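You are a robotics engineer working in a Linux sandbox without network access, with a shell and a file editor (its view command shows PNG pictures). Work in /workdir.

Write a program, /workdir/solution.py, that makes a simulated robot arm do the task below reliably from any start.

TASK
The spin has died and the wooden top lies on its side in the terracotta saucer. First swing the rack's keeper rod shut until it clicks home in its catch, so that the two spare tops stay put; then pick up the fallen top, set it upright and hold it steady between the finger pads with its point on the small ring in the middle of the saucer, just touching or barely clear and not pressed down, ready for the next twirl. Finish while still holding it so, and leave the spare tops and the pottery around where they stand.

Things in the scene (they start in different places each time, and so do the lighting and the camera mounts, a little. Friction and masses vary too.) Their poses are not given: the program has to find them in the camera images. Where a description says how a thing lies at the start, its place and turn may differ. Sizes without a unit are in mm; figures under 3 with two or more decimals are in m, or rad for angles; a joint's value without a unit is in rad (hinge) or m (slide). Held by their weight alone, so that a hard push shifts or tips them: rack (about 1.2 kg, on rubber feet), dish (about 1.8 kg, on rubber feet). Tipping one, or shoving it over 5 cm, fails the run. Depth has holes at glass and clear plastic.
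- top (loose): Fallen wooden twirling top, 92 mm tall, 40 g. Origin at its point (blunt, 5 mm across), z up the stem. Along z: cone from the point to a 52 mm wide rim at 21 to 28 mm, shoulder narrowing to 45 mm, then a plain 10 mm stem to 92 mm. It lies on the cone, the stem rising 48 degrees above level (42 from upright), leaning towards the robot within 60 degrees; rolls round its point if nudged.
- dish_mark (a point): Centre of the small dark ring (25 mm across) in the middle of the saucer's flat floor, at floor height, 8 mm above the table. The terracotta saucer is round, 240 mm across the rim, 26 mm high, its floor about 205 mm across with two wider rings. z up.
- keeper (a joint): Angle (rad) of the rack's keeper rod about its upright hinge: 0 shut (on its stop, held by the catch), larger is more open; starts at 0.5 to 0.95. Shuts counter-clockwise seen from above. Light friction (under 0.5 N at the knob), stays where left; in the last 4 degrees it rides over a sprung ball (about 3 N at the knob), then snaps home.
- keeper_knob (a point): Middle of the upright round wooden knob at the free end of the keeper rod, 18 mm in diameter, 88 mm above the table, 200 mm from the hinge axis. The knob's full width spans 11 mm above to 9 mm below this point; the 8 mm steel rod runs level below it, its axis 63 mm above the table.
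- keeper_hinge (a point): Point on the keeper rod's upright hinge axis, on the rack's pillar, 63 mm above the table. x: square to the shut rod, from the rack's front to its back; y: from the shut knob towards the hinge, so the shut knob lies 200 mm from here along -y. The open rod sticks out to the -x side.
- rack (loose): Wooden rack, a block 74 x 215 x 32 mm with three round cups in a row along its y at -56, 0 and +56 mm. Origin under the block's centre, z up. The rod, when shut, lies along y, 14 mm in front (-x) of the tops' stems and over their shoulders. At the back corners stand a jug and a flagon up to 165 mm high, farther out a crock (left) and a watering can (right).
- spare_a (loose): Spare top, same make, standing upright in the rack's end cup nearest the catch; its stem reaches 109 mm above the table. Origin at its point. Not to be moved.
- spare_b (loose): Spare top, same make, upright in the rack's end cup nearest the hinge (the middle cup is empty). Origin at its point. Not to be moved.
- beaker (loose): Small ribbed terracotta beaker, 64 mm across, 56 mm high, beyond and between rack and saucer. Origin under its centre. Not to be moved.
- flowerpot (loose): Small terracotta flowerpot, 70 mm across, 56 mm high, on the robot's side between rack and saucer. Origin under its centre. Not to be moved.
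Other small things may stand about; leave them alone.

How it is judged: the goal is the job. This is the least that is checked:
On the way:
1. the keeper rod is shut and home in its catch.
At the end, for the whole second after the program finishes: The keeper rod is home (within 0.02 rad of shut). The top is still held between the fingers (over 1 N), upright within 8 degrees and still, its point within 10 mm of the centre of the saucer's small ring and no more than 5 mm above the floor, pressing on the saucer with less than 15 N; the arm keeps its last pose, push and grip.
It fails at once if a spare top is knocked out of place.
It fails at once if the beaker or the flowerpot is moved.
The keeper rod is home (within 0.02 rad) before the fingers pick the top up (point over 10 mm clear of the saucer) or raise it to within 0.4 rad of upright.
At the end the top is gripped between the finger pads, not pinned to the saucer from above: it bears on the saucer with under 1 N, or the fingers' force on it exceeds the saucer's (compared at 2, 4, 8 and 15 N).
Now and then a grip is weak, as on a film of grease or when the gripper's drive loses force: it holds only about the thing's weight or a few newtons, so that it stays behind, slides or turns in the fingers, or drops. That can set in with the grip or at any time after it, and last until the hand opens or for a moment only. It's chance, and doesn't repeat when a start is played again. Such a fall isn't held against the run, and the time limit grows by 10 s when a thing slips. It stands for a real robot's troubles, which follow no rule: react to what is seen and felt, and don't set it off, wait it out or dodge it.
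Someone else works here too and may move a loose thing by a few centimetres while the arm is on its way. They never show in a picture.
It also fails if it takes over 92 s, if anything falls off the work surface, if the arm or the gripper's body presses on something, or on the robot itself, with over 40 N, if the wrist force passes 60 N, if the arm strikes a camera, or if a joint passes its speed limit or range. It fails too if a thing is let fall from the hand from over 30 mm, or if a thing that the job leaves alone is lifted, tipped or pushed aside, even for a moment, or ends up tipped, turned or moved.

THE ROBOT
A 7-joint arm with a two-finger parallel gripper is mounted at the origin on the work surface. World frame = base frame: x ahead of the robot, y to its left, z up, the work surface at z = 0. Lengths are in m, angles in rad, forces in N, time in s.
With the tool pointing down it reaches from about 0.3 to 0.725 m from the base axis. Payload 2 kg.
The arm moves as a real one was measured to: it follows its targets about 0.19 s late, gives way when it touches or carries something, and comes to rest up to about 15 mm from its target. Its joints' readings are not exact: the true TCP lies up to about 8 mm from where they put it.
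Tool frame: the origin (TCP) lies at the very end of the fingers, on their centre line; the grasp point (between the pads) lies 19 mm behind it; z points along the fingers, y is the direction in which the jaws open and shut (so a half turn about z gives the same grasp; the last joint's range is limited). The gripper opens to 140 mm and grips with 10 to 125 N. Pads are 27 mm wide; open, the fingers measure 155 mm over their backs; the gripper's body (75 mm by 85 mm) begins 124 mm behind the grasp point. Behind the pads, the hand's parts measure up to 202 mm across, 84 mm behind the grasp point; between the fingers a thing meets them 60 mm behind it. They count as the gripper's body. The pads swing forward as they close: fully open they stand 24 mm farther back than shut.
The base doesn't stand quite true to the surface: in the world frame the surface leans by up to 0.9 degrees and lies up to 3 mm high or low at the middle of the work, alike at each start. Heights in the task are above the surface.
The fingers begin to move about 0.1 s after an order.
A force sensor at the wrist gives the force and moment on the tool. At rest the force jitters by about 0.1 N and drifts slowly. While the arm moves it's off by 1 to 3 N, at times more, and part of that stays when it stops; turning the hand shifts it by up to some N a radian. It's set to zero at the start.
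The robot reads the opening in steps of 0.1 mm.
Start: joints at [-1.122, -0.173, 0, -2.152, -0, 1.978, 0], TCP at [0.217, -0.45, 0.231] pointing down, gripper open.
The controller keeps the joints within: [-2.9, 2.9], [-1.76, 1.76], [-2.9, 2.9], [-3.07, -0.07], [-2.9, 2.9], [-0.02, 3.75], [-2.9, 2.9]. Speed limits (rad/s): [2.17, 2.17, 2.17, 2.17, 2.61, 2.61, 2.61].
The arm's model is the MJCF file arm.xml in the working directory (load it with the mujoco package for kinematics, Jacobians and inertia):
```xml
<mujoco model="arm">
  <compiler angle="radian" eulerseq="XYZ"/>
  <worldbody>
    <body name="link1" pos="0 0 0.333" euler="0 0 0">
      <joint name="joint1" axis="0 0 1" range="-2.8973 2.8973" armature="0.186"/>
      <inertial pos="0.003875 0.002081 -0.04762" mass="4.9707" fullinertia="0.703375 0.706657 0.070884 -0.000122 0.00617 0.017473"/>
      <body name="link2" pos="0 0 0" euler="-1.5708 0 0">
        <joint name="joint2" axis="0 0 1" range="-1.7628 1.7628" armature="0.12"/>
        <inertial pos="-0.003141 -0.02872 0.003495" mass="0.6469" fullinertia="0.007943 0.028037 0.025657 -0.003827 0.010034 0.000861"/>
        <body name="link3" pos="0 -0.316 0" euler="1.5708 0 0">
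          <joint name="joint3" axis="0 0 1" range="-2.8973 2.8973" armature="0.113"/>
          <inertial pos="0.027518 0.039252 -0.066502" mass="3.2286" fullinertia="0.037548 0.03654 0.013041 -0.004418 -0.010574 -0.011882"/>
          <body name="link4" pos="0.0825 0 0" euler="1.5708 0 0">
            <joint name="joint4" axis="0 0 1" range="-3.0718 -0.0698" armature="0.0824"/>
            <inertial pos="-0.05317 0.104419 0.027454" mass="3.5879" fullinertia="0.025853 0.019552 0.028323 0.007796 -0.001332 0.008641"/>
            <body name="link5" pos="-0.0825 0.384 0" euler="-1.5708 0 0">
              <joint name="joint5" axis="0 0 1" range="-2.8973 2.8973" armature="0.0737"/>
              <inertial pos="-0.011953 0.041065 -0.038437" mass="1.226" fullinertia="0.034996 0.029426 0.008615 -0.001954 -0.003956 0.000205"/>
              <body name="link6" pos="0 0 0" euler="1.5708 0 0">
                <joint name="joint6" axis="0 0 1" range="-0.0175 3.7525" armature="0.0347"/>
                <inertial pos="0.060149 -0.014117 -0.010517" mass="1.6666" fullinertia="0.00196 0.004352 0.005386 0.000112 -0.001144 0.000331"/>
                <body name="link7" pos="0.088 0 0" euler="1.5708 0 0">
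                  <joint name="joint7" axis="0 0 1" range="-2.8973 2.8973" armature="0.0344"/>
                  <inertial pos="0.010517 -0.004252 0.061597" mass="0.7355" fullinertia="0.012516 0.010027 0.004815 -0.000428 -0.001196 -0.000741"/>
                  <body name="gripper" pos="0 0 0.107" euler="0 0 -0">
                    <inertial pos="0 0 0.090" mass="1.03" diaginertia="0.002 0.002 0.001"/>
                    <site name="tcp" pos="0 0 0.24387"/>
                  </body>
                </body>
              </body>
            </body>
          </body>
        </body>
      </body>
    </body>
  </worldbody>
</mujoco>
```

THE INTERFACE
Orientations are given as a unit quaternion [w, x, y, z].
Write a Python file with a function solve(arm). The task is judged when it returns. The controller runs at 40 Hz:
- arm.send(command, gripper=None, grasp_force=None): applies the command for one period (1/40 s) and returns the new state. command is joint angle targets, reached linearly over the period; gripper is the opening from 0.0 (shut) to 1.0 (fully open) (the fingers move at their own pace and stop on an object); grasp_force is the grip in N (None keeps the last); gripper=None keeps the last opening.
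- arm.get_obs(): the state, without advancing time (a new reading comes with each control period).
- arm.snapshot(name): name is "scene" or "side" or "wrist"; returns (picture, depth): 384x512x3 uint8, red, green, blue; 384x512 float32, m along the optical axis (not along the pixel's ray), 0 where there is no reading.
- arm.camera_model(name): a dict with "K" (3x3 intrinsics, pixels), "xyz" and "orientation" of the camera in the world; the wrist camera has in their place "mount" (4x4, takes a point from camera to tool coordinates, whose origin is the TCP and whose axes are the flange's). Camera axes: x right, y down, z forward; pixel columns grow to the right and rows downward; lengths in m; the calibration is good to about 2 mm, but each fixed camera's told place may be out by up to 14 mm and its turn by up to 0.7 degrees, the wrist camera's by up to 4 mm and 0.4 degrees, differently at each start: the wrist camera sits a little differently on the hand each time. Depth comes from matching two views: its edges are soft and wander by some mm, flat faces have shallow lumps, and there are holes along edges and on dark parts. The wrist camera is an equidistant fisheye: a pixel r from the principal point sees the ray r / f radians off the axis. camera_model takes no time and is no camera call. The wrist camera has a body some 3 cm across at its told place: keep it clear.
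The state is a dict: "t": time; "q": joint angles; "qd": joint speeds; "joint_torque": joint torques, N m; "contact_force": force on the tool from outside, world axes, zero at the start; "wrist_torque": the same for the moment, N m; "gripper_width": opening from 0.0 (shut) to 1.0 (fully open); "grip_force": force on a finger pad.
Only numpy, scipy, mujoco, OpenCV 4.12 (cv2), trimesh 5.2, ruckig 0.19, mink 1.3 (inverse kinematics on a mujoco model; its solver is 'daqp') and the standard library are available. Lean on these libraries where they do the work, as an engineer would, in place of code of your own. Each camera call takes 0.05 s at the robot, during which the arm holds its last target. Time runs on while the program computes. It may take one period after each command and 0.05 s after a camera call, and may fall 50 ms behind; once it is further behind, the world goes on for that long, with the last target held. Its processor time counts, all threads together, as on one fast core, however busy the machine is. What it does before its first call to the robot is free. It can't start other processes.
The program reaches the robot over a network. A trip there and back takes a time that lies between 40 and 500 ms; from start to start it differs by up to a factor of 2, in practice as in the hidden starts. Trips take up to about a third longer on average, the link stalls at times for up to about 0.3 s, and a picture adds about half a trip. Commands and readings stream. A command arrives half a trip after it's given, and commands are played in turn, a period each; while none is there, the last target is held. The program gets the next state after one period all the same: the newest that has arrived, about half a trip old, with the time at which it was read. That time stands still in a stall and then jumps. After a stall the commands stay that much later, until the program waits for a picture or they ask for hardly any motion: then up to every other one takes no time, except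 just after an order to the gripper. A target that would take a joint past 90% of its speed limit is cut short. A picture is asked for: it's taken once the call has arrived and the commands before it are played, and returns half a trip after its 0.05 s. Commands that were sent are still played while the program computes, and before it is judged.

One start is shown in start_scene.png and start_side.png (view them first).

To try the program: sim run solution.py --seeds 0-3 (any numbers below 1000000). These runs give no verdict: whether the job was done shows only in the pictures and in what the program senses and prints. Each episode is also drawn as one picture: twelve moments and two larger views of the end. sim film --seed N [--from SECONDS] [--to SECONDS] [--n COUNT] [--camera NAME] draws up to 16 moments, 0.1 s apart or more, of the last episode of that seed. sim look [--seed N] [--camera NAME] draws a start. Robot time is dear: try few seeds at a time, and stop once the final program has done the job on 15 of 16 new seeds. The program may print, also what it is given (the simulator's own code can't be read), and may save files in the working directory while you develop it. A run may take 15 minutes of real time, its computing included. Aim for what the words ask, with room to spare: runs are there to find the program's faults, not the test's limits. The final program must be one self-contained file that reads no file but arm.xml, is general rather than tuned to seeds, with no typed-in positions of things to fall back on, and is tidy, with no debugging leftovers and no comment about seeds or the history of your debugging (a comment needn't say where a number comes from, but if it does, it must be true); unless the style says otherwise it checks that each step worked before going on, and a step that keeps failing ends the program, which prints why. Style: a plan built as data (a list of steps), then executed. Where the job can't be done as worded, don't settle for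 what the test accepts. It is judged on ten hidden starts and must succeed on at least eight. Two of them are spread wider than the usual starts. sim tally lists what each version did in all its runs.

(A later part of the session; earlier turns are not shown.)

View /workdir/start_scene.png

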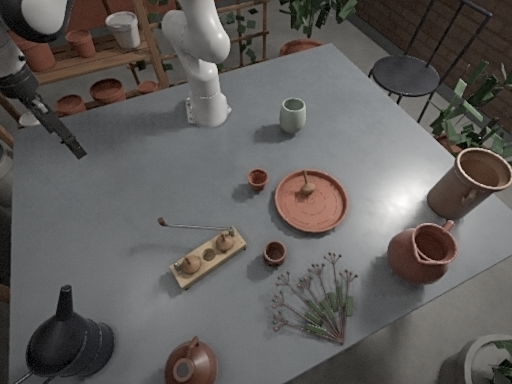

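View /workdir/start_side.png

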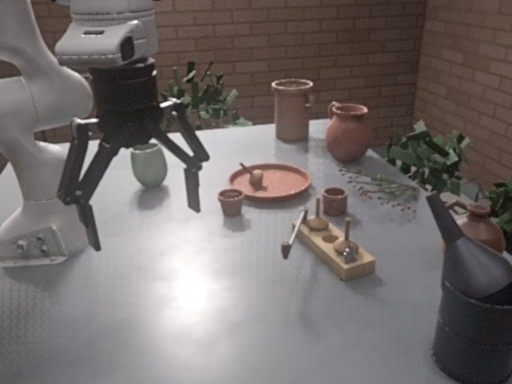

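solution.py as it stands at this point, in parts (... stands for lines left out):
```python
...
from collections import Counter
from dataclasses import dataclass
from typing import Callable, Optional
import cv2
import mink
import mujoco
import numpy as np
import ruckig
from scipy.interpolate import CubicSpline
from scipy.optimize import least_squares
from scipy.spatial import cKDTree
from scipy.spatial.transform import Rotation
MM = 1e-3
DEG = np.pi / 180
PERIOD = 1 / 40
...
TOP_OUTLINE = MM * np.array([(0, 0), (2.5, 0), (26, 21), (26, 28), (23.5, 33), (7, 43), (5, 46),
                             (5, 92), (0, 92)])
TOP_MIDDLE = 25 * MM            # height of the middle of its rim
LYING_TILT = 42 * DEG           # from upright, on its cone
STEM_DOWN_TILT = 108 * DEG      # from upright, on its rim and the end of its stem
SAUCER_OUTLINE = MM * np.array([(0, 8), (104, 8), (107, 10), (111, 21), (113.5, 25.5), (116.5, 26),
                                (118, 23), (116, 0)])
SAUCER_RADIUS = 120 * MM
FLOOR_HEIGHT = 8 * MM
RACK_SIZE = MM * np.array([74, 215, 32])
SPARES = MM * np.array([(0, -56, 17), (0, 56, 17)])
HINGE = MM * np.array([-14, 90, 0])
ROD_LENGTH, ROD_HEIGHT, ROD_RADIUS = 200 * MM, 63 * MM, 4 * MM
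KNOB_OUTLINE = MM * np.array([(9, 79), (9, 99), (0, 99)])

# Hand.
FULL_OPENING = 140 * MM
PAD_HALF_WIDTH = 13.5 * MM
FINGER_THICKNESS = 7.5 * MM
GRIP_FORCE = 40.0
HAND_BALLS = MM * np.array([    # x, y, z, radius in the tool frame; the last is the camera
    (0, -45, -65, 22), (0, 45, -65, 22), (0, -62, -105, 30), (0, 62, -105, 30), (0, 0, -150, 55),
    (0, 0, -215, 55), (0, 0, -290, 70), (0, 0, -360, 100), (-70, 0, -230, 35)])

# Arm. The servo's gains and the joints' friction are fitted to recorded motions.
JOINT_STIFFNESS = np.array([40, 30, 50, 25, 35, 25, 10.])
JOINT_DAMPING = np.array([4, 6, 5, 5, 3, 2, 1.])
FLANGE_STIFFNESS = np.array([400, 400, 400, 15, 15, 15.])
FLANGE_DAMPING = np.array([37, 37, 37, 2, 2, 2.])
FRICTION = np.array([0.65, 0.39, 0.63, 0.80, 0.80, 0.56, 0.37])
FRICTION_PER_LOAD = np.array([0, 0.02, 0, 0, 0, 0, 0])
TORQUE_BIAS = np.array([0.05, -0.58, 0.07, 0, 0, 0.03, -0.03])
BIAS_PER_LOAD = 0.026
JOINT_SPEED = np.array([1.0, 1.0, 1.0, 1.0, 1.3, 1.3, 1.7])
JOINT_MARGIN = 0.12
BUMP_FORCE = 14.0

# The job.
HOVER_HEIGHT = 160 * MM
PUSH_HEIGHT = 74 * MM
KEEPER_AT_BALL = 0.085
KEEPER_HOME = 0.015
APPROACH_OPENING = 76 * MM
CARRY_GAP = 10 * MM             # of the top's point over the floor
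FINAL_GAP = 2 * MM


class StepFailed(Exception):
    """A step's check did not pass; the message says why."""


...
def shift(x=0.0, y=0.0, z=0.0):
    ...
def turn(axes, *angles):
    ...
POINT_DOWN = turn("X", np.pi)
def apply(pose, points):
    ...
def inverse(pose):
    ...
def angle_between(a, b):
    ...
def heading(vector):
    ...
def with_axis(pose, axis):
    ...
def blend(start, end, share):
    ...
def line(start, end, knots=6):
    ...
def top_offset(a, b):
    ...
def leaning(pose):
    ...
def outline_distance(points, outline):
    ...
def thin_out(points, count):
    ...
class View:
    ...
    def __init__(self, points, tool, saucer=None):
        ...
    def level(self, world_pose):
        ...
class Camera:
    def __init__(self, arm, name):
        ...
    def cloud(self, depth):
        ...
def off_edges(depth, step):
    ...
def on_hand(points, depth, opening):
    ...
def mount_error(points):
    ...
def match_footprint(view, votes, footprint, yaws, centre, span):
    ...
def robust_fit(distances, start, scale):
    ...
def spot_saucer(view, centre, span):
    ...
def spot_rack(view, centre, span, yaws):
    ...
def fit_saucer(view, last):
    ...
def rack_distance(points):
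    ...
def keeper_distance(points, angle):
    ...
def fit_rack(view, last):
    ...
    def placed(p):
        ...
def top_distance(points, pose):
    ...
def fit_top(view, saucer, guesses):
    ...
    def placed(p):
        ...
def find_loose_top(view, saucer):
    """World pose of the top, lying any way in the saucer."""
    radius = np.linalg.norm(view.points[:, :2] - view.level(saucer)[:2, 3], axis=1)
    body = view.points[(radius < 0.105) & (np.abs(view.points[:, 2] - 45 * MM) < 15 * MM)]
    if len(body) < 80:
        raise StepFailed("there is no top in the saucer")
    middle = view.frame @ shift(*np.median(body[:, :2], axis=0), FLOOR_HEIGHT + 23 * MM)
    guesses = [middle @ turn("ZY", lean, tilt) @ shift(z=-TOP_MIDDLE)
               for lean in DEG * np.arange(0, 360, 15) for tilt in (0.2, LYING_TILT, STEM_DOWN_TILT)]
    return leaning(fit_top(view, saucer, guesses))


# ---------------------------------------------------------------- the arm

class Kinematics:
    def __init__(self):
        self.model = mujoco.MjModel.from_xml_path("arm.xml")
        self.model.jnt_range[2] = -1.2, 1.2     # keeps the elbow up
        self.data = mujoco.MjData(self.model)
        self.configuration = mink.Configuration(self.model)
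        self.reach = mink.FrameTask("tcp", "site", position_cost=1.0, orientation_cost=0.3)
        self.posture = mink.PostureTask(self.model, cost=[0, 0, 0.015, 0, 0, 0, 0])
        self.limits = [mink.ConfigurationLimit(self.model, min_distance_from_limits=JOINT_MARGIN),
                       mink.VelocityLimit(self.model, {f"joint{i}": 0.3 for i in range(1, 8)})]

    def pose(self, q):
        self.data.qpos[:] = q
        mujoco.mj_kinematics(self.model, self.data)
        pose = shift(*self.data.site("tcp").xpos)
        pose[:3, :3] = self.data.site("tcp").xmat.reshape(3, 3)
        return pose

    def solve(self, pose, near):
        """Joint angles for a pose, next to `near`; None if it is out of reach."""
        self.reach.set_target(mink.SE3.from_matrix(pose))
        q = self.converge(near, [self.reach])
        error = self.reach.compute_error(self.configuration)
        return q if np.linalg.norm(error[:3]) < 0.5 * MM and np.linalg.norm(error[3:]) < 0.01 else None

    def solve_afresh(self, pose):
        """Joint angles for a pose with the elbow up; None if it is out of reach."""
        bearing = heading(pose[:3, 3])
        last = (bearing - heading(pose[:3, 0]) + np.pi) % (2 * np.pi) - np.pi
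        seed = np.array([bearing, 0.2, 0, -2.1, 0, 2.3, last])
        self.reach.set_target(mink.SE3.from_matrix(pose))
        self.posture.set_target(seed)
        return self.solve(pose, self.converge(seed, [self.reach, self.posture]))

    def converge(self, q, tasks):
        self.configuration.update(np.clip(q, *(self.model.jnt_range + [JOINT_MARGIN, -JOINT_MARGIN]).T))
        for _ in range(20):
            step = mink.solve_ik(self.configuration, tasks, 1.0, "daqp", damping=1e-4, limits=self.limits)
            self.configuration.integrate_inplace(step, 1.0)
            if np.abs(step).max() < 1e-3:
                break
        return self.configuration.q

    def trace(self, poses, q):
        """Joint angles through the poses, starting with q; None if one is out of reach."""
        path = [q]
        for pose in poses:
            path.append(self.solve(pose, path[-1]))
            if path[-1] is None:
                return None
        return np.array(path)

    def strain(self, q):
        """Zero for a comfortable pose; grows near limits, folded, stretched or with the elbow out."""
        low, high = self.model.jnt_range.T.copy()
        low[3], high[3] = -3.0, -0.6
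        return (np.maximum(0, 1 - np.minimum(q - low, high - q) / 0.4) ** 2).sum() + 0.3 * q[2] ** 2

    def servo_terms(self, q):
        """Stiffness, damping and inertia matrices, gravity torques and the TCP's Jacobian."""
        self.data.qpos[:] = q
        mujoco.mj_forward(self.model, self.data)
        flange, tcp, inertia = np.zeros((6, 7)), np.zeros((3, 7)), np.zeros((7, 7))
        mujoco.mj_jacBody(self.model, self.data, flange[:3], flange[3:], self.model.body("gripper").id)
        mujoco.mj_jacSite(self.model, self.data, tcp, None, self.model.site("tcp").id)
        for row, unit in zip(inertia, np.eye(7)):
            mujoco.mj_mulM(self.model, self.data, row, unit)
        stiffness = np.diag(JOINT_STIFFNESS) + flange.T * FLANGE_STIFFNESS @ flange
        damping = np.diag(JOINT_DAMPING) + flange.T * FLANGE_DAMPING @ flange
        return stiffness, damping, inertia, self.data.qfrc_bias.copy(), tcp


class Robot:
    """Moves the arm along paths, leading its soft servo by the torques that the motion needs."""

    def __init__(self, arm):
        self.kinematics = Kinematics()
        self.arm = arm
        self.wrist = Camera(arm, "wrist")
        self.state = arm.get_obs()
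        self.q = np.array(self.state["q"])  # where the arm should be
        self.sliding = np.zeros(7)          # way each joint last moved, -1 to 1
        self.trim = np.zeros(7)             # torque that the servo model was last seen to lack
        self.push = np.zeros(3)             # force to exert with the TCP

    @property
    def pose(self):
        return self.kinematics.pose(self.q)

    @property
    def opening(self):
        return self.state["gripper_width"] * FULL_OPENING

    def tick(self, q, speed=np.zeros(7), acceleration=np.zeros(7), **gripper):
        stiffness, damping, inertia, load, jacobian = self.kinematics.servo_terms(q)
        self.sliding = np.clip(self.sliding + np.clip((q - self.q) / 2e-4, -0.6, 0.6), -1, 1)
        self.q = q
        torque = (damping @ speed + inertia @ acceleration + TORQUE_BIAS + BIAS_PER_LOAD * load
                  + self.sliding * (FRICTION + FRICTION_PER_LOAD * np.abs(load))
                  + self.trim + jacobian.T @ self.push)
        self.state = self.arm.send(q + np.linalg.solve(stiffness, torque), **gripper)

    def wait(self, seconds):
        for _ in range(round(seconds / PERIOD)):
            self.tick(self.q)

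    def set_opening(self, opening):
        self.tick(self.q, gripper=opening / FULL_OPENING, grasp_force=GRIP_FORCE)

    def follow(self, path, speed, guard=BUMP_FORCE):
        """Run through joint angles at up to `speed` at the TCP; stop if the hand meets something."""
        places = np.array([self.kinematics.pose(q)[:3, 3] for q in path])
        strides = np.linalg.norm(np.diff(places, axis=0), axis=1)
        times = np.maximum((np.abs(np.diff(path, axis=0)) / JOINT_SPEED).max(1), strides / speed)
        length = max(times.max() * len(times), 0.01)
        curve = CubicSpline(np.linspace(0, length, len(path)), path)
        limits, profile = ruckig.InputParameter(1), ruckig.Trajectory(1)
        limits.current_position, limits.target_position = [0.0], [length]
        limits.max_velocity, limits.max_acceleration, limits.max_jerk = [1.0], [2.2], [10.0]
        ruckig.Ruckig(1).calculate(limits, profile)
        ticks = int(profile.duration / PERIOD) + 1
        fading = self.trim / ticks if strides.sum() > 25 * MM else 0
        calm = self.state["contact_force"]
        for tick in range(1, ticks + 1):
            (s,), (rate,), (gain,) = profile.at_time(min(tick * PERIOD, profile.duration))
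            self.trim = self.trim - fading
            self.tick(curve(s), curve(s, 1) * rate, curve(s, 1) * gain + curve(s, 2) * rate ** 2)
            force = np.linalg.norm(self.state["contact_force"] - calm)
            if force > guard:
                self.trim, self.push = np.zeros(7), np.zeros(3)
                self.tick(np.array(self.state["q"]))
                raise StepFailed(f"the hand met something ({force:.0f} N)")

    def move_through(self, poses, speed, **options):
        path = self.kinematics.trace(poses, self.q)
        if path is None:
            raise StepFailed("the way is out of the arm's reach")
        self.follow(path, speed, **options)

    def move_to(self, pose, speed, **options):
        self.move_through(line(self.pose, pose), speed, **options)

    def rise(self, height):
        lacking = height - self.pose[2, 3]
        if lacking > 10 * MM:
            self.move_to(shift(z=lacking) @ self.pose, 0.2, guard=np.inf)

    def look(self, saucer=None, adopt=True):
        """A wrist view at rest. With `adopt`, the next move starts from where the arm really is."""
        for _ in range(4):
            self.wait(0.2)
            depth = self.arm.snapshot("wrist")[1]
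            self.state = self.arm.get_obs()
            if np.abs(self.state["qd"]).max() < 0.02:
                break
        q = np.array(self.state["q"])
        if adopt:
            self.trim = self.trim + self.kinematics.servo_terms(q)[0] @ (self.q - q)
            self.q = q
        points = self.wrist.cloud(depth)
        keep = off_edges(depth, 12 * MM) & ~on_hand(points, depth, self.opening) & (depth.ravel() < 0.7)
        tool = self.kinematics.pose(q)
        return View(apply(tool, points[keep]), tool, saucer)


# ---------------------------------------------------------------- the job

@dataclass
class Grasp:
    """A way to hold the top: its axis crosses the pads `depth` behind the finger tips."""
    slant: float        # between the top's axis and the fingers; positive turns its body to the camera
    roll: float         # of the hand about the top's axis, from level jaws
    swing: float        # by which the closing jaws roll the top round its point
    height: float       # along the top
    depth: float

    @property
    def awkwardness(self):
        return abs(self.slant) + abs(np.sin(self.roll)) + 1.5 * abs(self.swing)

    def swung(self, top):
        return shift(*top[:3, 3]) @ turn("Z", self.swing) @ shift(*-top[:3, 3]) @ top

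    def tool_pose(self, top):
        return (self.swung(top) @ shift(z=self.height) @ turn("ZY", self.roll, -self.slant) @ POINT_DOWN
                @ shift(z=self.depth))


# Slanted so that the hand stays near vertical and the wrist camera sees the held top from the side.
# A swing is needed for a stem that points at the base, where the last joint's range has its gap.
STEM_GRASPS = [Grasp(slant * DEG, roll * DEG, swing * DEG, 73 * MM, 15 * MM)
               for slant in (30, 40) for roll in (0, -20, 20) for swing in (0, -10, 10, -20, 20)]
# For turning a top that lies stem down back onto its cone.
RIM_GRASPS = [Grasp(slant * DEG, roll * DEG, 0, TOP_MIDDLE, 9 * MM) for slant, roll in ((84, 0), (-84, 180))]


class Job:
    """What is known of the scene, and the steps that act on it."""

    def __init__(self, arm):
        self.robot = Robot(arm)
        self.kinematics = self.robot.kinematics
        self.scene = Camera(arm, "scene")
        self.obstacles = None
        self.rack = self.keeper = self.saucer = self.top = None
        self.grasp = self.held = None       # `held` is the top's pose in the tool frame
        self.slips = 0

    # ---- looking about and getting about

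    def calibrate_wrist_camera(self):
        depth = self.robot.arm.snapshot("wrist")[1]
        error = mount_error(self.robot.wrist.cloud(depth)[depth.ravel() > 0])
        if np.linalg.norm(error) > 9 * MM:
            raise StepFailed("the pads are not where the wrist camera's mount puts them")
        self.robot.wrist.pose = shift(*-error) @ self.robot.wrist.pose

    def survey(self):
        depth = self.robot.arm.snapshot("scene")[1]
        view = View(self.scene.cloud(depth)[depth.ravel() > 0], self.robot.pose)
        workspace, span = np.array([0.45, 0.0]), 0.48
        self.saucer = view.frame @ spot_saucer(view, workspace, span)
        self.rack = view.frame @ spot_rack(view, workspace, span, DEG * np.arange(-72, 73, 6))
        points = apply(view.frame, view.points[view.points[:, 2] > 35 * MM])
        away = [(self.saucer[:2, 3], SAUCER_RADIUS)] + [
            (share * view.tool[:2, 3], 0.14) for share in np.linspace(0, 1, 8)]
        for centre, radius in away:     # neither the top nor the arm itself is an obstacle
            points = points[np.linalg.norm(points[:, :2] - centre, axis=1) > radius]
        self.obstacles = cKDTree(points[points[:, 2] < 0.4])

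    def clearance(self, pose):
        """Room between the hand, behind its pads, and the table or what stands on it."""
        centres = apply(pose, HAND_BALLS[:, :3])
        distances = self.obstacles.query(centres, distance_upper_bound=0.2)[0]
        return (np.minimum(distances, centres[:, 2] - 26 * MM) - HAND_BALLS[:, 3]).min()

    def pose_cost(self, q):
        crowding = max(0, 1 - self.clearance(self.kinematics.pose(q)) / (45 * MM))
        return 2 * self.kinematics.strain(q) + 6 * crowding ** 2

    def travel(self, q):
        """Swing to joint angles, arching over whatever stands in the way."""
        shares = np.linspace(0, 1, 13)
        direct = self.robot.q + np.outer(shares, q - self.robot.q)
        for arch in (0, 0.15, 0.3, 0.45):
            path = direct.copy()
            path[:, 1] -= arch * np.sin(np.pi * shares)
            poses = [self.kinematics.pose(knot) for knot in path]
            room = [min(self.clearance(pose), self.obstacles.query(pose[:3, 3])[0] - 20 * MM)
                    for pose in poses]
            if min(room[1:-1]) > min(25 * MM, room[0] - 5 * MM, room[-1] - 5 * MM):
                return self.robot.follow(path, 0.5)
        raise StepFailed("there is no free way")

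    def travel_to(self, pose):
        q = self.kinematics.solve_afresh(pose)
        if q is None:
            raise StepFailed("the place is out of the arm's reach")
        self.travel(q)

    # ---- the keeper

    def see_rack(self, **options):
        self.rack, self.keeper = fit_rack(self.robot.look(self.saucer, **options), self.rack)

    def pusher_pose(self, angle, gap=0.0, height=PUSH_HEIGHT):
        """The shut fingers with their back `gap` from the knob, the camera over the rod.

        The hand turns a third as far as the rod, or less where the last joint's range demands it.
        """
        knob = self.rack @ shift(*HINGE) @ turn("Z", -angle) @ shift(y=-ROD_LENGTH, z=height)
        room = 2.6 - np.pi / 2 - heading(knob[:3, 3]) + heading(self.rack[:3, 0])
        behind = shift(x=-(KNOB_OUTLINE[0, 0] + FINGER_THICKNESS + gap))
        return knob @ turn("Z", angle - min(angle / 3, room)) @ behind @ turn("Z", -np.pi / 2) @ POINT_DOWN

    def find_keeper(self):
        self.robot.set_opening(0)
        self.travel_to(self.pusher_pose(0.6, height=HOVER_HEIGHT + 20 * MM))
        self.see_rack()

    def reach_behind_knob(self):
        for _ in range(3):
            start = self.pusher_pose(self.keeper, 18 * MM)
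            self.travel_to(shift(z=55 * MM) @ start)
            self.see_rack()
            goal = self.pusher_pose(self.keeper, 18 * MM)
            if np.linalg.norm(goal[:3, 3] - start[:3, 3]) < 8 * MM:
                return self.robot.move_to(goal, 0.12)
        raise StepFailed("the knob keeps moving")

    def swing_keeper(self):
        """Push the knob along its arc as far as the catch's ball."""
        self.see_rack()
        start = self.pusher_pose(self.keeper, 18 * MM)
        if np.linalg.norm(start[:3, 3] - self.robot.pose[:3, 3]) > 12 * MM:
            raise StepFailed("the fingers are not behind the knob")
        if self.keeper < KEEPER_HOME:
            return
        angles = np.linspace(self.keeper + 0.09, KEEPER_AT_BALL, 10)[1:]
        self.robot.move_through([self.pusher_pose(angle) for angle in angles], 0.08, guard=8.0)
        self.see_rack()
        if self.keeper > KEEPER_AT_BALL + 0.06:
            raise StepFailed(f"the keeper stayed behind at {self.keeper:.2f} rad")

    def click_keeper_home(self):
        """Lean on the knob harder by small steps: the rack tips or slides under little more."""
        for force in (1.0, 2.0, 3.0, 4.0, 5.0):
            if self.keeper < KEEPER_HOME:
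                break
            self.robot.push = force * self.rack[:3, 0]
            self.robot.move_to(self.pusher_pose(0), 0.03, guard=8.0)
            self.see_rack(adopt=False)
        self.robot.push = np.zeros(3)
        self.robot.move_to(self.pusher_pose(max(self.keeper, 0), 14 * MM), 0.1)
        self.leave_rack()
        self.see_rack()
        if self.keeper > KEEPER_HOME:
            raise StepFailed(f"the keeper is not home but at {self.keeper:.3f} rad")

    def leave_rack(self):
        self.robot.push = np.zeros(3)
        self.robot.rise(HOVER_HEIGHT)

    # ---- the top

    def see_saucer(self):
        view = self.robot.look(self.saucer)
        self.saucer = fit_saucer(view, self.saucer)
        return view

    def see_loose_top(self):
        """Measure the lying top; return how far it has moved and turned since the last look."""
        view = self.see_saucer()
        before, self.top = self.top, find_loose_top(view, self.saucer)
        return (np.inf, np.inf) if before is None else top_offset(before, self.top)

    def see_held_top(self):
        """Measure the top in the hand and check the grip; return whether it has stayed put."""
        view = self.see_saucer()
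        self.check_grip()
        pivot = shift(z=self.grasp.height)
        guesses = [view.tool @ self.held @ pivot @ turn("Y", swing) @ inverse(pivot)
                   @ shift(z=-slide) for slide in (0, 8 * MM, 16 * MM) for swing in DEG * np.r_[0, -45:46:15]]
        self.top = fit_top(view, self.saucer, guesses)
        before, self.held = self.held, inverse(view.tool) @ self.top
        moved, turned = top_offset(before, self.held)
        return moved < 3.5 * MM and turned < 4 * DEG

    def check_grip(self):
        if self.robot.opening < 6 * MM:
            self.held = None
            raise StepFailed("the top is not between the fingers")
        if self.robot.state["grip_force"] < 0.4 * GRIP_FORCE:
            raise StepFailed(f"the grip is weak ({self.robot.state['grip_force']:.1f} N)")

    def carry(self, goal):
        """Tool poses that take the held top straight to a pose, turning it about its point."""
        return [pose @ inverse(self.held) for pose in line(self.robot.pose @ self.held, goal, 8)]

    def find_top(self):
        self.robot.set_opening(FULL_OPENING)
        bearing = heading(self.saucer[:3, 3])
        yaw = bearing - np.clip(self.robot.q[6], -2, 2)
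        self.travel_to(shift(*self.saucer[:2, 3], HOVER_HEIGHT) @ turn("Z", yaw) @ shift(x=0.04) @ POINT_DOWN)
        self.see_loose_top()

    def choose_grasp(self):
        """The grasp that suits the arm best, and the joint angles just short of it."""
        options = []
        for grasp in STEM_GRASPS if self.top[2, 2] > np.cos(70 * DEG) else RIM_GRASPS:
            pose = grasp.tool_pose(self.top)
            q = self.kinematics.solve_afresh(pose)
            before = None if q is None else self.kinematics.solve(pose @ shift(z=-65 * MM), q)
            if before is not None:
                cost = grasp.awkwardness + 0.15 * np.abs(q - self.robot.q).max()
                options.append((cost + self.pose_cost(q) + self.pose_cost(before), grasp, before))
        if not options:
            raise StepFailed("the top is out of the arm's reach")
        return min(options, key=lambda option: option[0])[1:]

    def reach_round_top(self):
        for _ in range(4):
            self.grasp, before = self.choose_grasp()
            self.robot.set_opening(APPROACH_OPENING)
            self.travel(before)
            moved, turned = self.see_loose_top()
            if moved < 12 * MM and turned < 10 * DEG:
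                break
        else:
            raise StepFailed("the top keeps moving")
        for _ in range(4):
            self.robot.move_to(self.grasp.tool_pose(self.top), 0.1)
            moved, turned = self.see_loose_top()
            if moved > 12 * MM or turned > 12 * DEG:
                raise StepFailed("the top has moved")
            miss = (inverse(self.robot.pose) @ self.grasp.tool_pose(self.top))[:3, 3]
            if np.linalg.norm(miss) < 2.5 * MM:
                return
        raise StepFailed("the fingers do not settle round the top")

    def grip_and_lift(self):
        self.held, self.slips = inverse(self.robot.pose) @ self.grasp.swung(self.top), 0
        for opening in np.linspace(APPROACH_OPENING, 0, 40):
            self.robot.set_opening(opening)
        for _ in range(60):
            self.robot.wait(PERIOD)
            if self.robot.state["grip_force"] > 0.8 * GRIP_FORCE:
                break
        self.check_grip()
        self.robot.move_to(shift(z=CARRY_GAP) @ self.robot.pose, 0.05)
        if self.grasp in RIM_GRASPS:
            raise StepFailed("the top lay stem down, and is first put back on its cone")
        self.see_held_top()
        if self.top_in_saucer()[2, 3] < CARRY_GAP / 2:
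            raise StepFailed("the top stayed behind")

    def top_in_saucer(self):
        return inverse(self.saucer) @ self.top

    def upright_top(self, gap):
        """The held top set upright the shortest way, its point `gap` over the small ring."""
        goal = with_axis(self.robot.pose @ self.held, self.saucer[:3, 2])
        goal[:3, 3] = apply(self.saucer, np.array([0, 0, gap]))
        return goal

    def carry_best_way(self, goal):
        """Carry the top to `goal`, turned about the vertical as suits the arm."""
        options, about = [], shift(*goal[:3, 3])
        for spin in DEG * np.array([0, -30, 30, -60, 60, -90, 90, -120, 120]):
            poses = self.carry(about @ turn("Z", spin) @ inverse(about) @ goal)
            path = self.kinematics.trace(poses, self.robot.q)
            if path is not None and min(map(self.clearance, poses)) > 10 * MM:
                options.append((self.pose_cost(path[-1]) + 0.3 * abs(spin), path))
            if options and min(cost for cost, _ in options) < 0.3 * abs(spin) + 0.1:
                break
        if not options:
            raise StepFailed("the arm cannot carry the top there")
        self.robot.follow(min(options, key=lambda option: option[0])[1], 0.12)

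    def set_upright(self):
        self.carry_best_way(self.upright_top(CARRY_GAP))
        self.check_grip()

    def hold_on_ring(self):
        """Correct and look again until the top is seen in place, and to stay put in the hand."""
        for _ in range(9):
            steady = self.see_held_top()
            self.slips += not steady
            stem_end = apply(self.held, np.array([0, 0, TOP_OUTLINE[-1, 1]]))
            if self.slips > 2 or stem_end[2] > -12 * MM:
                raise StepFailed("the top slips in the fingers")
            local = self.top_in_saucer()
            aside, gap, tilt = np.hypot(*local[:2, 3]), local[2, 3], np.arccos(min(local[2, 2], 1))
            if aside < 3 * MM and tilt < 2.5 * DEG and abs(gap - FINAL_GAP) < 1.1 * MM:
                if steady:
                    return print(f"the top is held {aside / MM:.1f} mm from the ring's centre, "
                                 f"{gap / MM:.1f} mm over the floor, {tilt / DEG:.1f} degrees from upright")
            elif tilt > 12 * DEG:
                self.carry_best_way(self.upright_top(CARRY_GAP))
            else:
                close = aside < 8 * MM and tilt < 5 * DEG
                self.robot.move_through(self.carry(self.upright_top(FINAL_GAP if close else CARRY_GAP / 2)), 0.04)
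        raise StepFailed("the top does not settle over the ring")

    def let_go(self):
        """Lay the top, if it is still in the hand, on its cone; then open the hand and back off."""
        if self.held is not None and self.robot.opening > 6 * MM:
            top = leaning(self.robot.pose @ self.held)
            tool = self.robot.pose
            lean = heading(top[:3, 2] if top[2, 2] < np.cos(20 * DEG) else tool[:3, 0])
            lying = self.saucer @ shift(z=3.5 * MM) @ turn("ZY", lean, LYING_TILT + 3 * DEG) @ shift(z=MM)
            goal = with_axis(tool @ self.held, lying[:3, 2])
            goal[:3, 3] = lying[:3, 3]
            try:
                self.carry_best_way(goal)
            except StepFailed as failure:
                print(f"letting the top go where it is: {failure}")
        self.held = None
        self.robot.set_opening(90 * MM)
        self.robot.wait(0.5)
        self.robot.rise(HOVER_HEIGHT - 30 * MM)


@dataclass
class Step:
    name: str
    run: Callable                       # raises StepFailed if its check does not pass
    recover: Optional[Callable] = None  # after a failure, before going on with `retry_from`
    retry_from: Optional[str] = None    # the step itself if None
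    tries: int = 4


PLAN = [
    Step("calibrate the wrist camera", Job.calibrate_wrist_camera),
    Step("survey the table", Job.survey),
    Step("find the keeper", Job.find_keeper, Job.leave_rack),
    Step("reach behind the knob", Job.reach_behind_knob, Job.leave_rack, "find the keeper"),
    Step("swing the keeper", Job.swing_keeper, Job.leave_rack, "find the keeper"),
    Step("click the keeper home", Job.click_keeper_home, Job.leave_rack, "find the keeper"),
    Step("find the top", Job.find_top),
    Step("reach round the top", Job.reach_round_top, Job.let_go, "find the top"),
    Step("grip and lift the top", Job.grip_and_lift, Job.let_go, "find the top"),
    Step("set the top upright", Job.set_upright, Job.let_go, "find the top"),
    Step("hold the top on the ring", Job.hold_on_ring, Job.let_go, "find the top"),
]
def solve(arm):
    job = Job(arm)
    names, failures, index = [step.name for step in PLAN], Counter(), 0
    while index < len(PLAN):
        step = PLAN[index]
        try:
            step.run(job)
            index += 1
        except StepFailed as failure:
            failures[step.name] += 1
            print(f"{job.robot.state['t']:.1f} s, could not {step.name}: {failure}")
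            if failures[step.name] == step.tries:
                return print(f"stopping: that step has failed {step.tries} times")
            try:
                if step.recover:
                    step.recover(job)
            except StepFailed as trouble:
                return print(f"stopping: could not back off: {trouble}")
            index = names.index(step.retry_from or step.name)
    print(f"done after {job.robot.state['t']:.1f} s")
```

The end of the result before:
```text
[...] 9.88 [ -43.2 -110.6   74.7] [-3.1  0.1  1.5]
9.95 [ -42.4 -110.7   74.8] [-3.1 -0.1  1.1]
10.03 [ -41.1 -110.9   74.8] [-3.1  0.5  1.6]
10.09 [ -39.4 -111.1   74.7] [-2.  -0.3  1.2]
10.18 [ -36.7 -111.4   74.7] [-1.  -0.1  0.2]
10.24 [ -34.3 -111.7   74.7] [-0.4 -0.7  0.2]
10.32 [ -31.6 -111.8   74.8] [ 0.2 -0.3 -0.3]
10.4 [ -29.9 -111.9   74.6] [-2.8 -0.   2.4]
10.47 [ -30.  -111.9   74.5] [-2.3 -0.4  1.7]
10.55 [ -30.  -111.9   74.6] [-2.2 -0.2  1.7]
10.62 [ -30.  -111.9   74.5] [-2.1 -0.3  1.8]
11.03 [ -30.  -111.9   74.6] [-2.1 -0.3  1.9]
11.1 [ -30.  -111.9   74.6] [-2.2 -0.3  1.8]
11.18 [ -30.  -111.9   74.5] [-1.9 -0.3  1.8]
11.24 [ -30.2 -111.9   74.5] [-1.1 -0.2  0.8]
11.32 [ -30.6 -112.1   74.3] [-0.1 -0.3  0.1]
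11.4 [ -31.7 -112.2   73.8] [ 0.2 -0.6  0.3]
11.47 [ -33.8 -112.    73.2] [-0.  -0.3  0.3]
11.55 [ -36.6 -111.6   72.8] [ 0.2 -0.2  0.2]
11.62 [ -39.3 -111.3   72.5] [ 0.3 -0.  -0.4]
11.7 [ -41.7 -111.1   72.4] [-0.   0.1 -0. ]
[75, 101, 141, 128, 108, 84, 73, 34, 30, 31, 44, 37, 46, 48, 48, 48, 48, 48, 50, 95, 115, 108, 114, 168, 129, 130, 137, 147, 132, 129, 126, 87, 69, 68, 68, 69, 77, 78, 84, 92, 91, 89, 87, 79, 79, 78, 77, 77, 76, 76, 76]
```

```bash
cd /workdir; python - <<'E'
s=open('solution.py').read()
def rep(a,b):
    global s
    assert s.count(a)==1,a
    s=s.replace(a,b)
rep("PUSH_HEIGHT = 74","PUSH_HEIGHT = 76")
rep("APPROACH_OPENING = 76 * MM\n","")
rep('''    depth: float

''','''    depth: float
    opening: float      # of the jaws on the way in

''')
rep('''swing * DEG, 73 * MM, 15 * MM)''','''swing * DEG, 73 * MM, 15 * MM, (52 + 1.2 * abs(swing)) * MM)''')
rep('''RIM_GRASPS = [Grasp(slant * DEG, roll * DEG, 0, TOP_MIDDLE, 9 * MM) for slant, roll in ((84, 0), (-84, 180))]''','''RIM_GRASPS = [Grasp(slant * DEG, roll * DEG, 0, TOP_MIDDLE, 9 * MM, 70 * MM)
              for slant, roll in ((84, 0), (-84, 180))]''')
rep("self.robot.set_opening(APPROACH_OPENING)","self.robot.set_opening(self.grasp.opening)")
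rep("np.linspace(APPROACH_OPENING, 0, 40)","np.linspace(self.grasp.opening, 0, 32)")
rep("self.obstacles = None\n","self.obstacles = self.neighbours = None     # seen by the scene camera; by the wrist camera\n")
rep("/ (45 * MM))","/ (60 * MM))")
rep("poses)) > 10 * MM:","poses)) > 15 * MM:")
rep('''        before, self.top = self.top, find_loose_top(view, self.saucer)
''','''        before, self.top = self.top, find_loose_top(view, self.saucer)
        points = apply(view.frame, view.points[view.points[:, 2] > 20 * MM])
        points = points[np.linalg.norm(points[:, :2] - self.saucer[:2, 3], axis=1) < 0.2]
        points = thin_out(points, 5000)
        self.neighbours = cKDTree(points[top_distance(points, self.top) > 10 * MM])
''')
rep('''    def pose_cost(self, q):''','''    def finger_cost(self, pose, opening):
        """Grows as the open finger tips come near the saucer's rim or a pot beside it."""
        corners = [(x, side * (opening + FINGER_THICKNESS) / 2, 0)
                   for x in (-PAD_HALF_WIDTH, 0, PAD_HALF_WIDTH) for side in (-1, 1)]
        room = self.neighbours.query(apply(pose, np.array(corners)))[0].min()
        return 8 * max(0, 1 - room / (18 * MM)) ** 2

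    def pose_cost(self, q):''')
rep('''                cost = grasp.awkwardness + 0.15 * np.abs(q - self.robot.q).max()
                options.append((cost + self.pose_cost(q) + self.pose_cost(before), grasp, before))
''','''                cost = (grasp.awkwardness + 0.15 * np.abs(q - self.robot.q).max() + self.pose_cost(q)
                        + self.pose_cost(before) + self.finger_cost(pose, grasp.opening))
                options.append((cost, grasp, before))
''')
a=s.index('    def see_held_top');b=s.index('    def carry(self')
s=s[:a]+'''    def see_held_top(self):
        """Measure the top in the hand and check the grip; return whether it has stayed put."""
        view = self.see_saucer()
        if self.robot.opening < LEAST_HOLD:
            raise StepFailed("the top is not between the fingers")
        pivot = shift(z=self.grasp.height)
        guesses = [view.tool @ self.held @ pivot @ turn("Y", swing) @ inverse(pivot) @ shift(z=-slide)
                   for slide in (0, 8 * MM, 16 * MM) for swing in DEG * np.arange(-45, 46, 15)]
        self.top = fit_top(view, self.saucer, guesses)
        before, self.held = self.held, inverse(view.tool) @ self.top
        moved, turned = top_offset(before, self.held)
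        steady = moved < 2.5 * MM and turned < 3 * DEG
        self.slips += not steady
        self.check_grip()
        stem_end = apply(self.held, np.array([0, 0, TOP_OUTLINE[-1, 1]]))
        if self.slips > 2 or stem_end[2] > -15 * MM:
            raise StepFailed("the top slips in the fingers")
        return steady

    def check_grip(self):
        if self.robot.opening < LEAST_HOLD:
            raise StepFailed("the top is not between the fingers")
        if self.robot.state["grip_force"] < 0.4 * GRIP_FORCE:
            raise StepFailed(f"the grip is weak ({self.robot.state['grip_force']:.1f} N)")

'''+s[b:]
rep("GRIP_FORCE = 40.0\n","GRIP_FORCE = 40.0\nLEAST_HOLD = 5 * MM             # any narrower, the jaws have not got the stem\n")
a=s.index('    def set_upright');b=s.index('@dataclass\nclass Step')
s=s[:a]+'''    def set_upright(self):
        for _ in range(2):
            self.carry_best_way(self.upright_top(CARRY_GAP))
            self.see_held_top()
            if self.top_in_saucer()[2, 2] > np.cos(10 * DEG):
                return
        raise StepFailed("the top turns in the fingers")

    def placing_errors(self):
        """The point's distance from the ring's centre, its height over the floor, and the top's tilt."""
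        local = self.top_in_saucer()
        return np.hypot(*local[:2, 3]), local[2, 3], np.arccos(min(local[2, 2], 1))

    def hold_on_ring(self):
        """Correct and look again until the top is seen in place, having stayed put in the hand."""
        aside, gap, tilt = self.placing_errors()
        for _ in range(7):
            close = aside < 8 * MM and tilt < 5 * DEG
            self.robot.move_through(self.carry(self.upright_top(FINAL_GAP if close else CARRY_GAP / 2)), 0.04)
            steady = self.see_held_top()
            aside, gap, tilt = self.placing_errors()
            if steady and aside < 3 * MM and tilt < 2.5 * DEG and abs(gap - FINAL_GAP) < MM:
                return print(f"the top is held {aside / MM:.1f} mm from the ring's centre, "
                             f"{gap / MM:.1f} mm over the floor, {tilt / DEG:.1f} degrees from upright")
        raise StepFailed("the top does not settle over the ring")

    def let_go(self):
        """Lay the top, if it is still in the hand, on its cone; then open the hand and back off."""
        if self.held is not None and self.robot.opening > LEAST_HOLD:
            tool = self.robot.pose
            top = tool @ self.held
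            lean = heading(top[:3, 2] if top[2, 2] < np.cos(20 * DEG) else tool[:3, 0])
            tilt = 55 * DEG if self.grasp in RIM_GRASPS else LYING_TILT
            # Height of the point when the lowest part of the top is just clear of the floor.
            height = FINAL_GAP + (TOP_OUTLINE @ [np.sin(tilt), -np.cos(tilt)]).max()
            lying = self.saucer @ shift(z=height) @ turn("ZY", lean, tilt)
            goal = with_axis(top, lying[:3, 2])
            goal[:3, 3] = lying[:3, 3]
            try:
                self.carry_best_way(goal)
            except StepFailed as failure:
                print(f"letting the top go where it is: {failure}")
        self.held = None
        self.robot.set_opening(self.grasp.opening if self.grasp else FULL_OPENING)
        self.robot.wait(0.5)
        self.robot.rise(HOVER_HEIGHT - 30 * MM)


'''+s[b:]
rep("FINAL_GAP = 2 * MM","FINAL_GAP = 1.6 * MM")
rep("tries: int = 4","tries: int = 5")
rep("            except StepFailed as trouble:\n                return print(f\"stopping: could not back off: {trouble}\")","            except StepFailed as trouble:\n                return print(f\"stopping: could not back off: {trouble}\")")
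open('solution.py','w').write(s)
E
cat > drop.py <<'E'
_up=Job.set_upright
def bad(self):
    _up(self)
    if not getattr(self,'dropped',0):
        self.dropped=1; print('DROP')
        self.robot.move_to(shift(z=.006)@self.robot.pose,.05)
        self.robot.set_opening(.03); self.robot.wait(.8); self.robot.set_opening(0); self.robot.wait(.4)
PLAN[-2].run=bad
E
cat solution.py tail.py drop.py > dev.py; sim run dev.py --seeds 6-8 | grep -v see_rack
```

```text
seed 6: ran (48.32 s, 0.96 s of it while the program computed)
  peaks (forces smoothed over 0.04 s; joint_speed as a share of its limit): {'wrist_N': 9.19, 'joint_speed': 0.58}
  printed:
      15.1 #8 see_loose_top S[ 495.3 -271.3   13.4] [ 14.1 -29.3   1.3] lean -157 tilt 42.1 err [-0.3  0.2  0.1] F [ 0.3 -0.   0.3]
      16.6 #9 see_loose_top S[ 493.4 -270.8   12.9] [ 13.6 -29.5   1. ] lean -157 tilt 41.5 err [-0.7  0.8 -0. ] F [ 0.1 -0.2  0.2]
      18.5 #10 see_loose_top S[ 493.9 -269.9   12.9] [ 13.8 -29.4   0.9] lean -156 tilt 41.3 err [-0.7  1.   0.3] F [-0.  -0.3  0.3]
      20.9 #11 see_held_top True [ 13.8 -28.    9.6] tilt 41.4 held [-37.8   0.4  48.8] [28.6 -0.1] w 7.6 g 39 err [ 0.2  0.2 -1.1] F [ 0.  -0.4 -0.3]
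      23.0 #12 see_held_top True [-4.4  0.6  9.1] tilt 0.1 held [-37.8   0.3  48.8] [28.5 -0. ] w 7.6 g 39 err [ 0.2  1.4 -1.1] F [-0.1 -0.1 -0.5]
    DROP
      26.5 #13 see_held_top False [-3.9 -0.1 -0.4] tilt 1.7 held [-45.1   1.7  64.1] [27.2 -0.6] w 6.6 g 40 err [-2.2 -0.1 14.8] F [-1.6  1.2  8.9]
      27.5 #14 see_held_top True [-3.7  0.1 -0.3] tilt 0.3 held [-45.7   1.3  63.8] [27.7 -0.4] w 6.6 g 40 err [-3.4  0.1 -1.6] F [-1.1  0.6  5.9]
      28.6 #15 see_held_top True [-3.8  0.2 -0.4] tilt 1.1 held [-44.8   1.5  64.5] [27.  -0.7] w 6.6 g 40 err [-2.2  0.2 -1.8] F [-1.9  0.6  5.3]
      29.7 #16 see_held_top True [ 1.4 -1.4 -0.3] tilt 0.2 held [-44.8   1.4  64.4] [27.  -0.6] w 6.6 g 40 err [ 1.  -1.3 -1.9] F [-1.7  0.2  3.7]
      30.7 #17 see_held_top True [ 2.2 -1.4 -0.4] tilt 0.9 held [-45.5   0.9  64.1] [27.5 -0.1] w 6.6 g 40 err [ 1.2 -1.1 -1.9] F [-1.3 -0.5  2.5]
      31.8 #18 see_held_top True [ 2.8 -1.2 -0.3] tilt 0.2 held [-45.3   0.8  64.1] [27.2 -0.1] w 6.6 g 40 err [ 2.3 -0.9 -2. ] F [-1.1 -0.6  1.9]
      32.9 #19 see_held_top True [ 3.4  2.5 -0.2] tilt 1.4 held [-46.7   0.7  63.4] [28.3 -0.3] w 6.6 g 40 err [ 1.6  1.8 -1.8] F [-0.  -0.5  0.3]
    32.9 s, could not hold the top on the ring: the top does not settle over the ring
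      37.6 #20 see_loose_top S[ 495.4 -271.2   13.3] [2.4 1.2 1.1] lean -157 tilt 41.8 err [-0.1  0.9 -0.2] F [ 0.1 -0.2 -0.1]
      39.1 #21 see_loose_top S[ 494.1 -270.5   13.4] [2.5 1.3 1.1] lean -157 tilt 41.9 err [-0.6  0.8 -0.1] F [-0.  -0.2  0.2]
      41.0 #22 see_loose_top S[ 494.5 -269.8   13.4] [2.5 1.2 1. ] lean -157 tilt 41.6 err [-0.7  0.9  0.2] F [ 0.1 -0.2  0.1]
      43.3 #23 see_held_top True [2.3 2.5 9.8] tilt 41.3 held [-37.3   0.4  48.9] [28.2  0. ] w 7.6 g 39 err [ 0.2  0.2 -1. ] F [ 0.2 -0.2 -0.4]
      45.5 #24 see_held_top True [-3.6  1.1  9.6] tilt 0.4 held [-37.6   0.3  48.8] [28.4 -0.3] w 7.6 g 39 err [ 0.1  1.5 -1. ] F [ 0.1 -0.1 -0.5]
      46.9 #25 see_held_top True [-0.3 -0.4  1.6] tilt 0.3 held [-37.5   0.5  48.9] [28.2 -0.2] w 7.6 g 39 err [-0.1 -0.3  0.3] F [-0.  -0.2 -0.6]
    the top is held 0.5 mm from the ring's centre, 1.6 mm over the floor, 0.3 degrees from upright
    done after 46.9 s
    [30.  0.  0.] [-0.3  0.6  0.  -1.6 -0.3  1.7  2.6]
    data/run_219638902.pkl
seed 7: ran (67.96 s, 1.24 s of it while the program computed)
  peaks (forces smoothed over 0.04 s; joint_speed as a share of its limit): {'wrist_N': 8.37, 'joint_speed': 0.65}
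  printed:
      16.2 #8 see_loose_top S[617.1 222.2   9.3] [18.   2.1  1.2] lean -162 tilt 42.0 err [-0.9  0.2  0.1] F [-0.  -0.1 -0.2]
      18.4 #9 see_loose_top S[614.5 222.9  10.2] [17.1  2.8  0.9] lean -162 tilt 41.5 err [-1.3 -1.   0.1] F [-0.2 -0.2  0.2]
      20.3 #10 see_loose_top S[614.5 223.9  10.2] [16.9  2.7  1.1] lean -162 tilt 41.3 err [-1.4 -1.   0.2] F [-0.1 -0.2  0.1]
      22.7 #11 see_held_top True [17.3  2.8 10. ] tilt 41.4 held [-38.8   0.1  48.7] [28.5  0.1] w 7.8 g 39 err [-0.3  0.3 -0.9] F [-0.2 -0.4 -0.6]
      25.6 #12 see_held_top True [-2.8  0.4  9.4] tilt 0.9 held [-38.9   0.3  48.8] [28.4 -0.5] w 7.8 g 39 err [-1.   0.4 -0.9] F [-0.2 -0.4 -0.1]
    DROP
      29.1 #13 see_held_top False [-2.9  0.6 -0.4] tilt 0.9 held [-47.4   1.4  63.8] [27.7 -0.8] w 6.9 g 41 err [-2.1  0.5 15.1] F [-2.   0.6  7.9]
      30.3 #14 see_held_top True [-2.9  0.6 -0.4] tilt 0.4 held [-48.    1.3  63.5] [28.1 -0.8] w 6.9 g 40 err [-2.7  0.2 -1.9] F [-1.6  1.1  5.8]
      31.4 #15 see_held_top True [-2.7  0.6 -0.4] tilt 0.7 held [-47.8   1.5  63.7] [27.9 -1.1] w 6.9 g 40 err [-1.8  0.5 -2. ] F [-2.1  0.8  5.3]
      32.5 #16 see_held_top True [ 2.  -1.3 -0.3] tilt 0.5 held [-47.6   1.4  63.7] [27.9 -0.8] w 6.9 g 40 err [ 1.6 -0.9 -1.9] F [-1.6  0.5  3.9]
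      33.6 #17 see_held_top True [ 2.3 -1.6 -0.3] tilt 0.3 held [-47.4   1.3  63.8] [27.7 -0.9] w 6.9 g 40 err [ 1.8 -0.9 -1.8] F [-1.3  0.4  3.3]
      34.7 #18 see_held_top True [ 2.6 -1.3 -0.2] tilt 0.9 held [-47.4   0.7  63.8] [27.7 -0.2] w 6.9 g 40 err [ 1.8 -1.2 -1.8] F [-0.7 -0.2  1.8]
      35.8 #19 see_held_top True [ 2.3 -1.6 -0.2] tilt 0.5 held [-47.    0.5  64.1] [27.3 -0.3] w 6.9 g 40 err [ 1.9 -1.  -1.8] F [-0.3 -0.8  1.2]
    35.8 s, could not hold the top on the ring: the top does not settle over the ring
      41.7 #20 see_loose_top S[616.5 221.7   9.2] [-0.8 -0.4  1.1] lean -115 tilt 41.2 err [-0.9 -0.3 -0.1] F [-0.2 -0.1 -0.1]
      43.4 #21 see_loose_top S[614.9 221.9   9.4] [-0.9  0.3  1.1] lean -114 tilt 41.8 err [-1.2 -0.8  0.2] F [-0.1 -0.1 -0.1]
      45.3 #22 see_loose_top S[614.3 222.8   9.5] [-0.2  0.3  1.1] lean -115 tilt 41.7 err [-1.2 -0.9  0.3] F [-0.  -0.4 -0.1]
      47.6 #23 see_held_top True [-1.1  0.8 10.2] tilt 41.6 held [-38.5   0.1  48.8] [28.5 -0.2] w 7.8 g 39 err [-0.2  0.3 -0.8] F [ 0.  -0.2 -0.6]
    51.0 s, could not set the top upright: the grip is weak (9.6 N)
      57.1 #25 see_loose_top S[616.4 221.7   9.2] [-3.3 -8.9  1.1] lean -116 tilt 41.7 err [-0.9 -0.3 -0.1] F [-0.1 -0.2 -0.2]
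      58.8 #26 see_loose_top S[614.7 221.7   9.4] [-3.4 -9.3  1.2] lean -115 tilt 41.7 err [-1.2 -0.8  0.2] F [ 0.1 -0.1 -0.3]
      60.7 #27 see_loose_top S[614.1 222.7   9.5] [-3.  -9.   1.2] lean -115 tilt 41.8 err [-1.3 -0.9  0.3] F [-0.1 -0.1 -0.1]
      63.1 #28 see_held_top True [-3.4 -8.8 10.3] tilt 41.7 held [-38.9   0.1  49. ] [28.7  0.2] w 7.6 g 39 err [-0.1  0.3 -0.8] F [ 0.  -0.4 -0.8]
      65.1 #29 see_held_top True [-3.2 -2.   8.1] tilt 0.3 held [-39.    0.3  48.9] [28.7 -0.3] w 7.6 g 39 err [-1.3  0.1 -1.1] F [ 0.1 -0.4 -0.6]
      66.4 #30 see_held_top True [ 0.2 -0.2  1.7] tilt 0.1 held [-39.2   0.2  49. ] [28.8 -0.2] w 7.6 g 39 err [-0.1 -0.3  0.3] F [-0.1 -0.2 -0.6]
    the top is held 0.3 mm from the ring's centre, 1.7 mm over the floor, 0.1 degrees from upright
    done after 66.4 s
    [30.  0.  0.] [ 0.6  0.7 -0.1 -1.4 -0.4  1.8  2.2]
    data/run_219703058.pkl
seed 8: ran (50.13 s, 1.18 s of it while the program computed)
  peaks (forces smoothed over 0.04 s; joint_speed as a share of its limit): {'wrist_N': 9.65, 'joint_speed': 0.53}
  printed:
      15.9 #9 see_loose_top S[ 542.1 -234.4   11.2] [18.1 23.1  0.8] lean -159 tilt 41.7 err [-0.3  0.2 -0.2] F [0.1 0.5 0.1]
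      17.6 #10 see_loose_top S[ 540.9 -233.7   11.8] [17.9 23.5  0.8] lean -159 tilt 41.8 err [-0.9  0.5 -0. ] F [-0.   0.6 -0. ]
      19.4 #11 see_loose_top S[ 540.8 -232.8   11.7] [18.  23.4  0.9] lean -159 tilt 41.5 err [-1.1  0.8  0.2] F [-0.2  0.8  0.3]
      21.7 #12 see_held_top True [18.1 23.6  9.9] tilt 41.2 held [-37.4  -0.2  48.8] [28.2  0.4] w 7.8 g 39 err [ 0.4  0.2 -0.7] F [-0.1  0.6 -0.6]
      24.1 #13 see_held_top True [-1.6  2.2  9.7] tilt 0.5 held [-37.8  -0.3  48.8] [28.5  0.5] w 7.8 g 39 err [ 0.   1.3 -0.8] F [-0.1  0.6 -0.2]
    DROP
      27.6 #14 see_held_top False [-1.4  1.6 -0.7] tilt 2.1 held [-45.6   0.7  64.4] [26.7 -0.6] w 6.9 g 41 err [-0.3  1.4 15. ] F [-1.4  2.6  9.3]
      28.7 #15 see_held_top True [-1.2  1.6 -0.6] tilt 0.6 held [-46.9   0.4  63.7] [27.7 -0.6] w 6.8 g 40 err [-1.9  1.2 -2. ] F [-0.3  2.5  6.2]
      29.8 #16 see_held_top True [-1.3  1.3 -0.6] tilt 0.9 held [-46.4   0.2  64.1] [27.2  0.5] w 6.8 g 40 err [-0.6  1.3 -2.2] F [-0.7  2.2  5.6]
      30.9 #17 see_held_top True [-0.3 -0.3 -0.6] tilt 1.1 held [-46.5   0.8  64. ] [27.4 -0.8] w 6.8 g 40 err [-0.1 -0.9 -2.2] F [-0.7  2.2  4.2]
      31.9 #18 see_held_top True [ 0.3 -1.5 -0.5] tilt 1.0 held [-46.2   0.3  64.1] [27.1  0.2] w 6.8 g 40 err [ 0.3 -0.9 -2.1] F [-0.5  1.5  2.8]
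      32.9 #19 see_held_top True [ 0.9 -2.6 -0.5] tilt 0.2 held [-46.2  -0.2  64.2] [27.1  0.1] w 6.8 g 40 err [ 0.7 -1.6 -2. ] F [-0.6  1.1  1.8]
      34.1 #20 see_held_top True [ 1.3 -2.4 -0.4] tilt 0.8 held [-46.2  -0.6  64.2] [27.1  0.7] w 6.8 g 40 err [ 1.  -1.9 -2. ] F [-0.3  0.2  0.4]
    34.1 s, could not hold the top on the ring: the top does not settle over the ring
      39.2 #21 see_loose_top S[ 541.9 -234.7   11.2] [1.1 0.7 1. ] lean -159 tilt 41.9 err [-0.3  0.8 -0.2] F [-0.3  0.5 -0. ]
      40.8 #22 see_loose_top S[ 540.3 -233.8   11.4] [1.5 0.7 1. ] lean -160 tilt 42.1 err [-0.7  0.4 -0.5] F [0.2 0.6 0. ]
      42.6 #23 see_loose_top S[ 540.6 -232.7   11.3] [1.1 0.6 1. ] lean -160 tilt 41.6 err [-0.9  0.9  0.2] F [0.1 0.4 0.1]
      44.9 #24 see_held_top True [1.5 0.8 9.9] tilt 41.3 held [-37.1  -0.3  48.8] [28.   0.3] w 7.8 g 39 err [ 0.3  0.1 -0.8] F [ 0.2  0.5 -0.5]
      47.4 #25 see_held_top True [-2.   2.   9.4] tilt 0.6 held [-37.5  -0.2  48.8] [28.3  0.2] w 7.8 g 39 err [ 0.1  1.2 -0.8] F [ 0.1  0.7 -0.3]
      48.7 #26 see_held_top True [-0.  -0.1  1.7] tilt 0.3 held [-37.6   0.   48.9] [28.3 -0. ] w 7.8 g 39 err [-0.1 -0.   0.3] F [ 0.1  0.5 -0.2]
    the top is held 0.1 mm from the ring's centre, 1.7 mm over the floor, 0.3 degrees from upright
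    done after 48.7 s
    [30.  0.  0.] [-0.2  0.7 -0.  -1.4 -0.3  1.6  2.6]
    data/run_219652194.pkl
seed 6 drawn, picture: /workdir/pics/film_12_6.png
seed 7 drawn, picture: /workdir/pics/film_12_7.png
seed 8 drawn, picture: /workdir/pics/film_12_8.png
3 run
```

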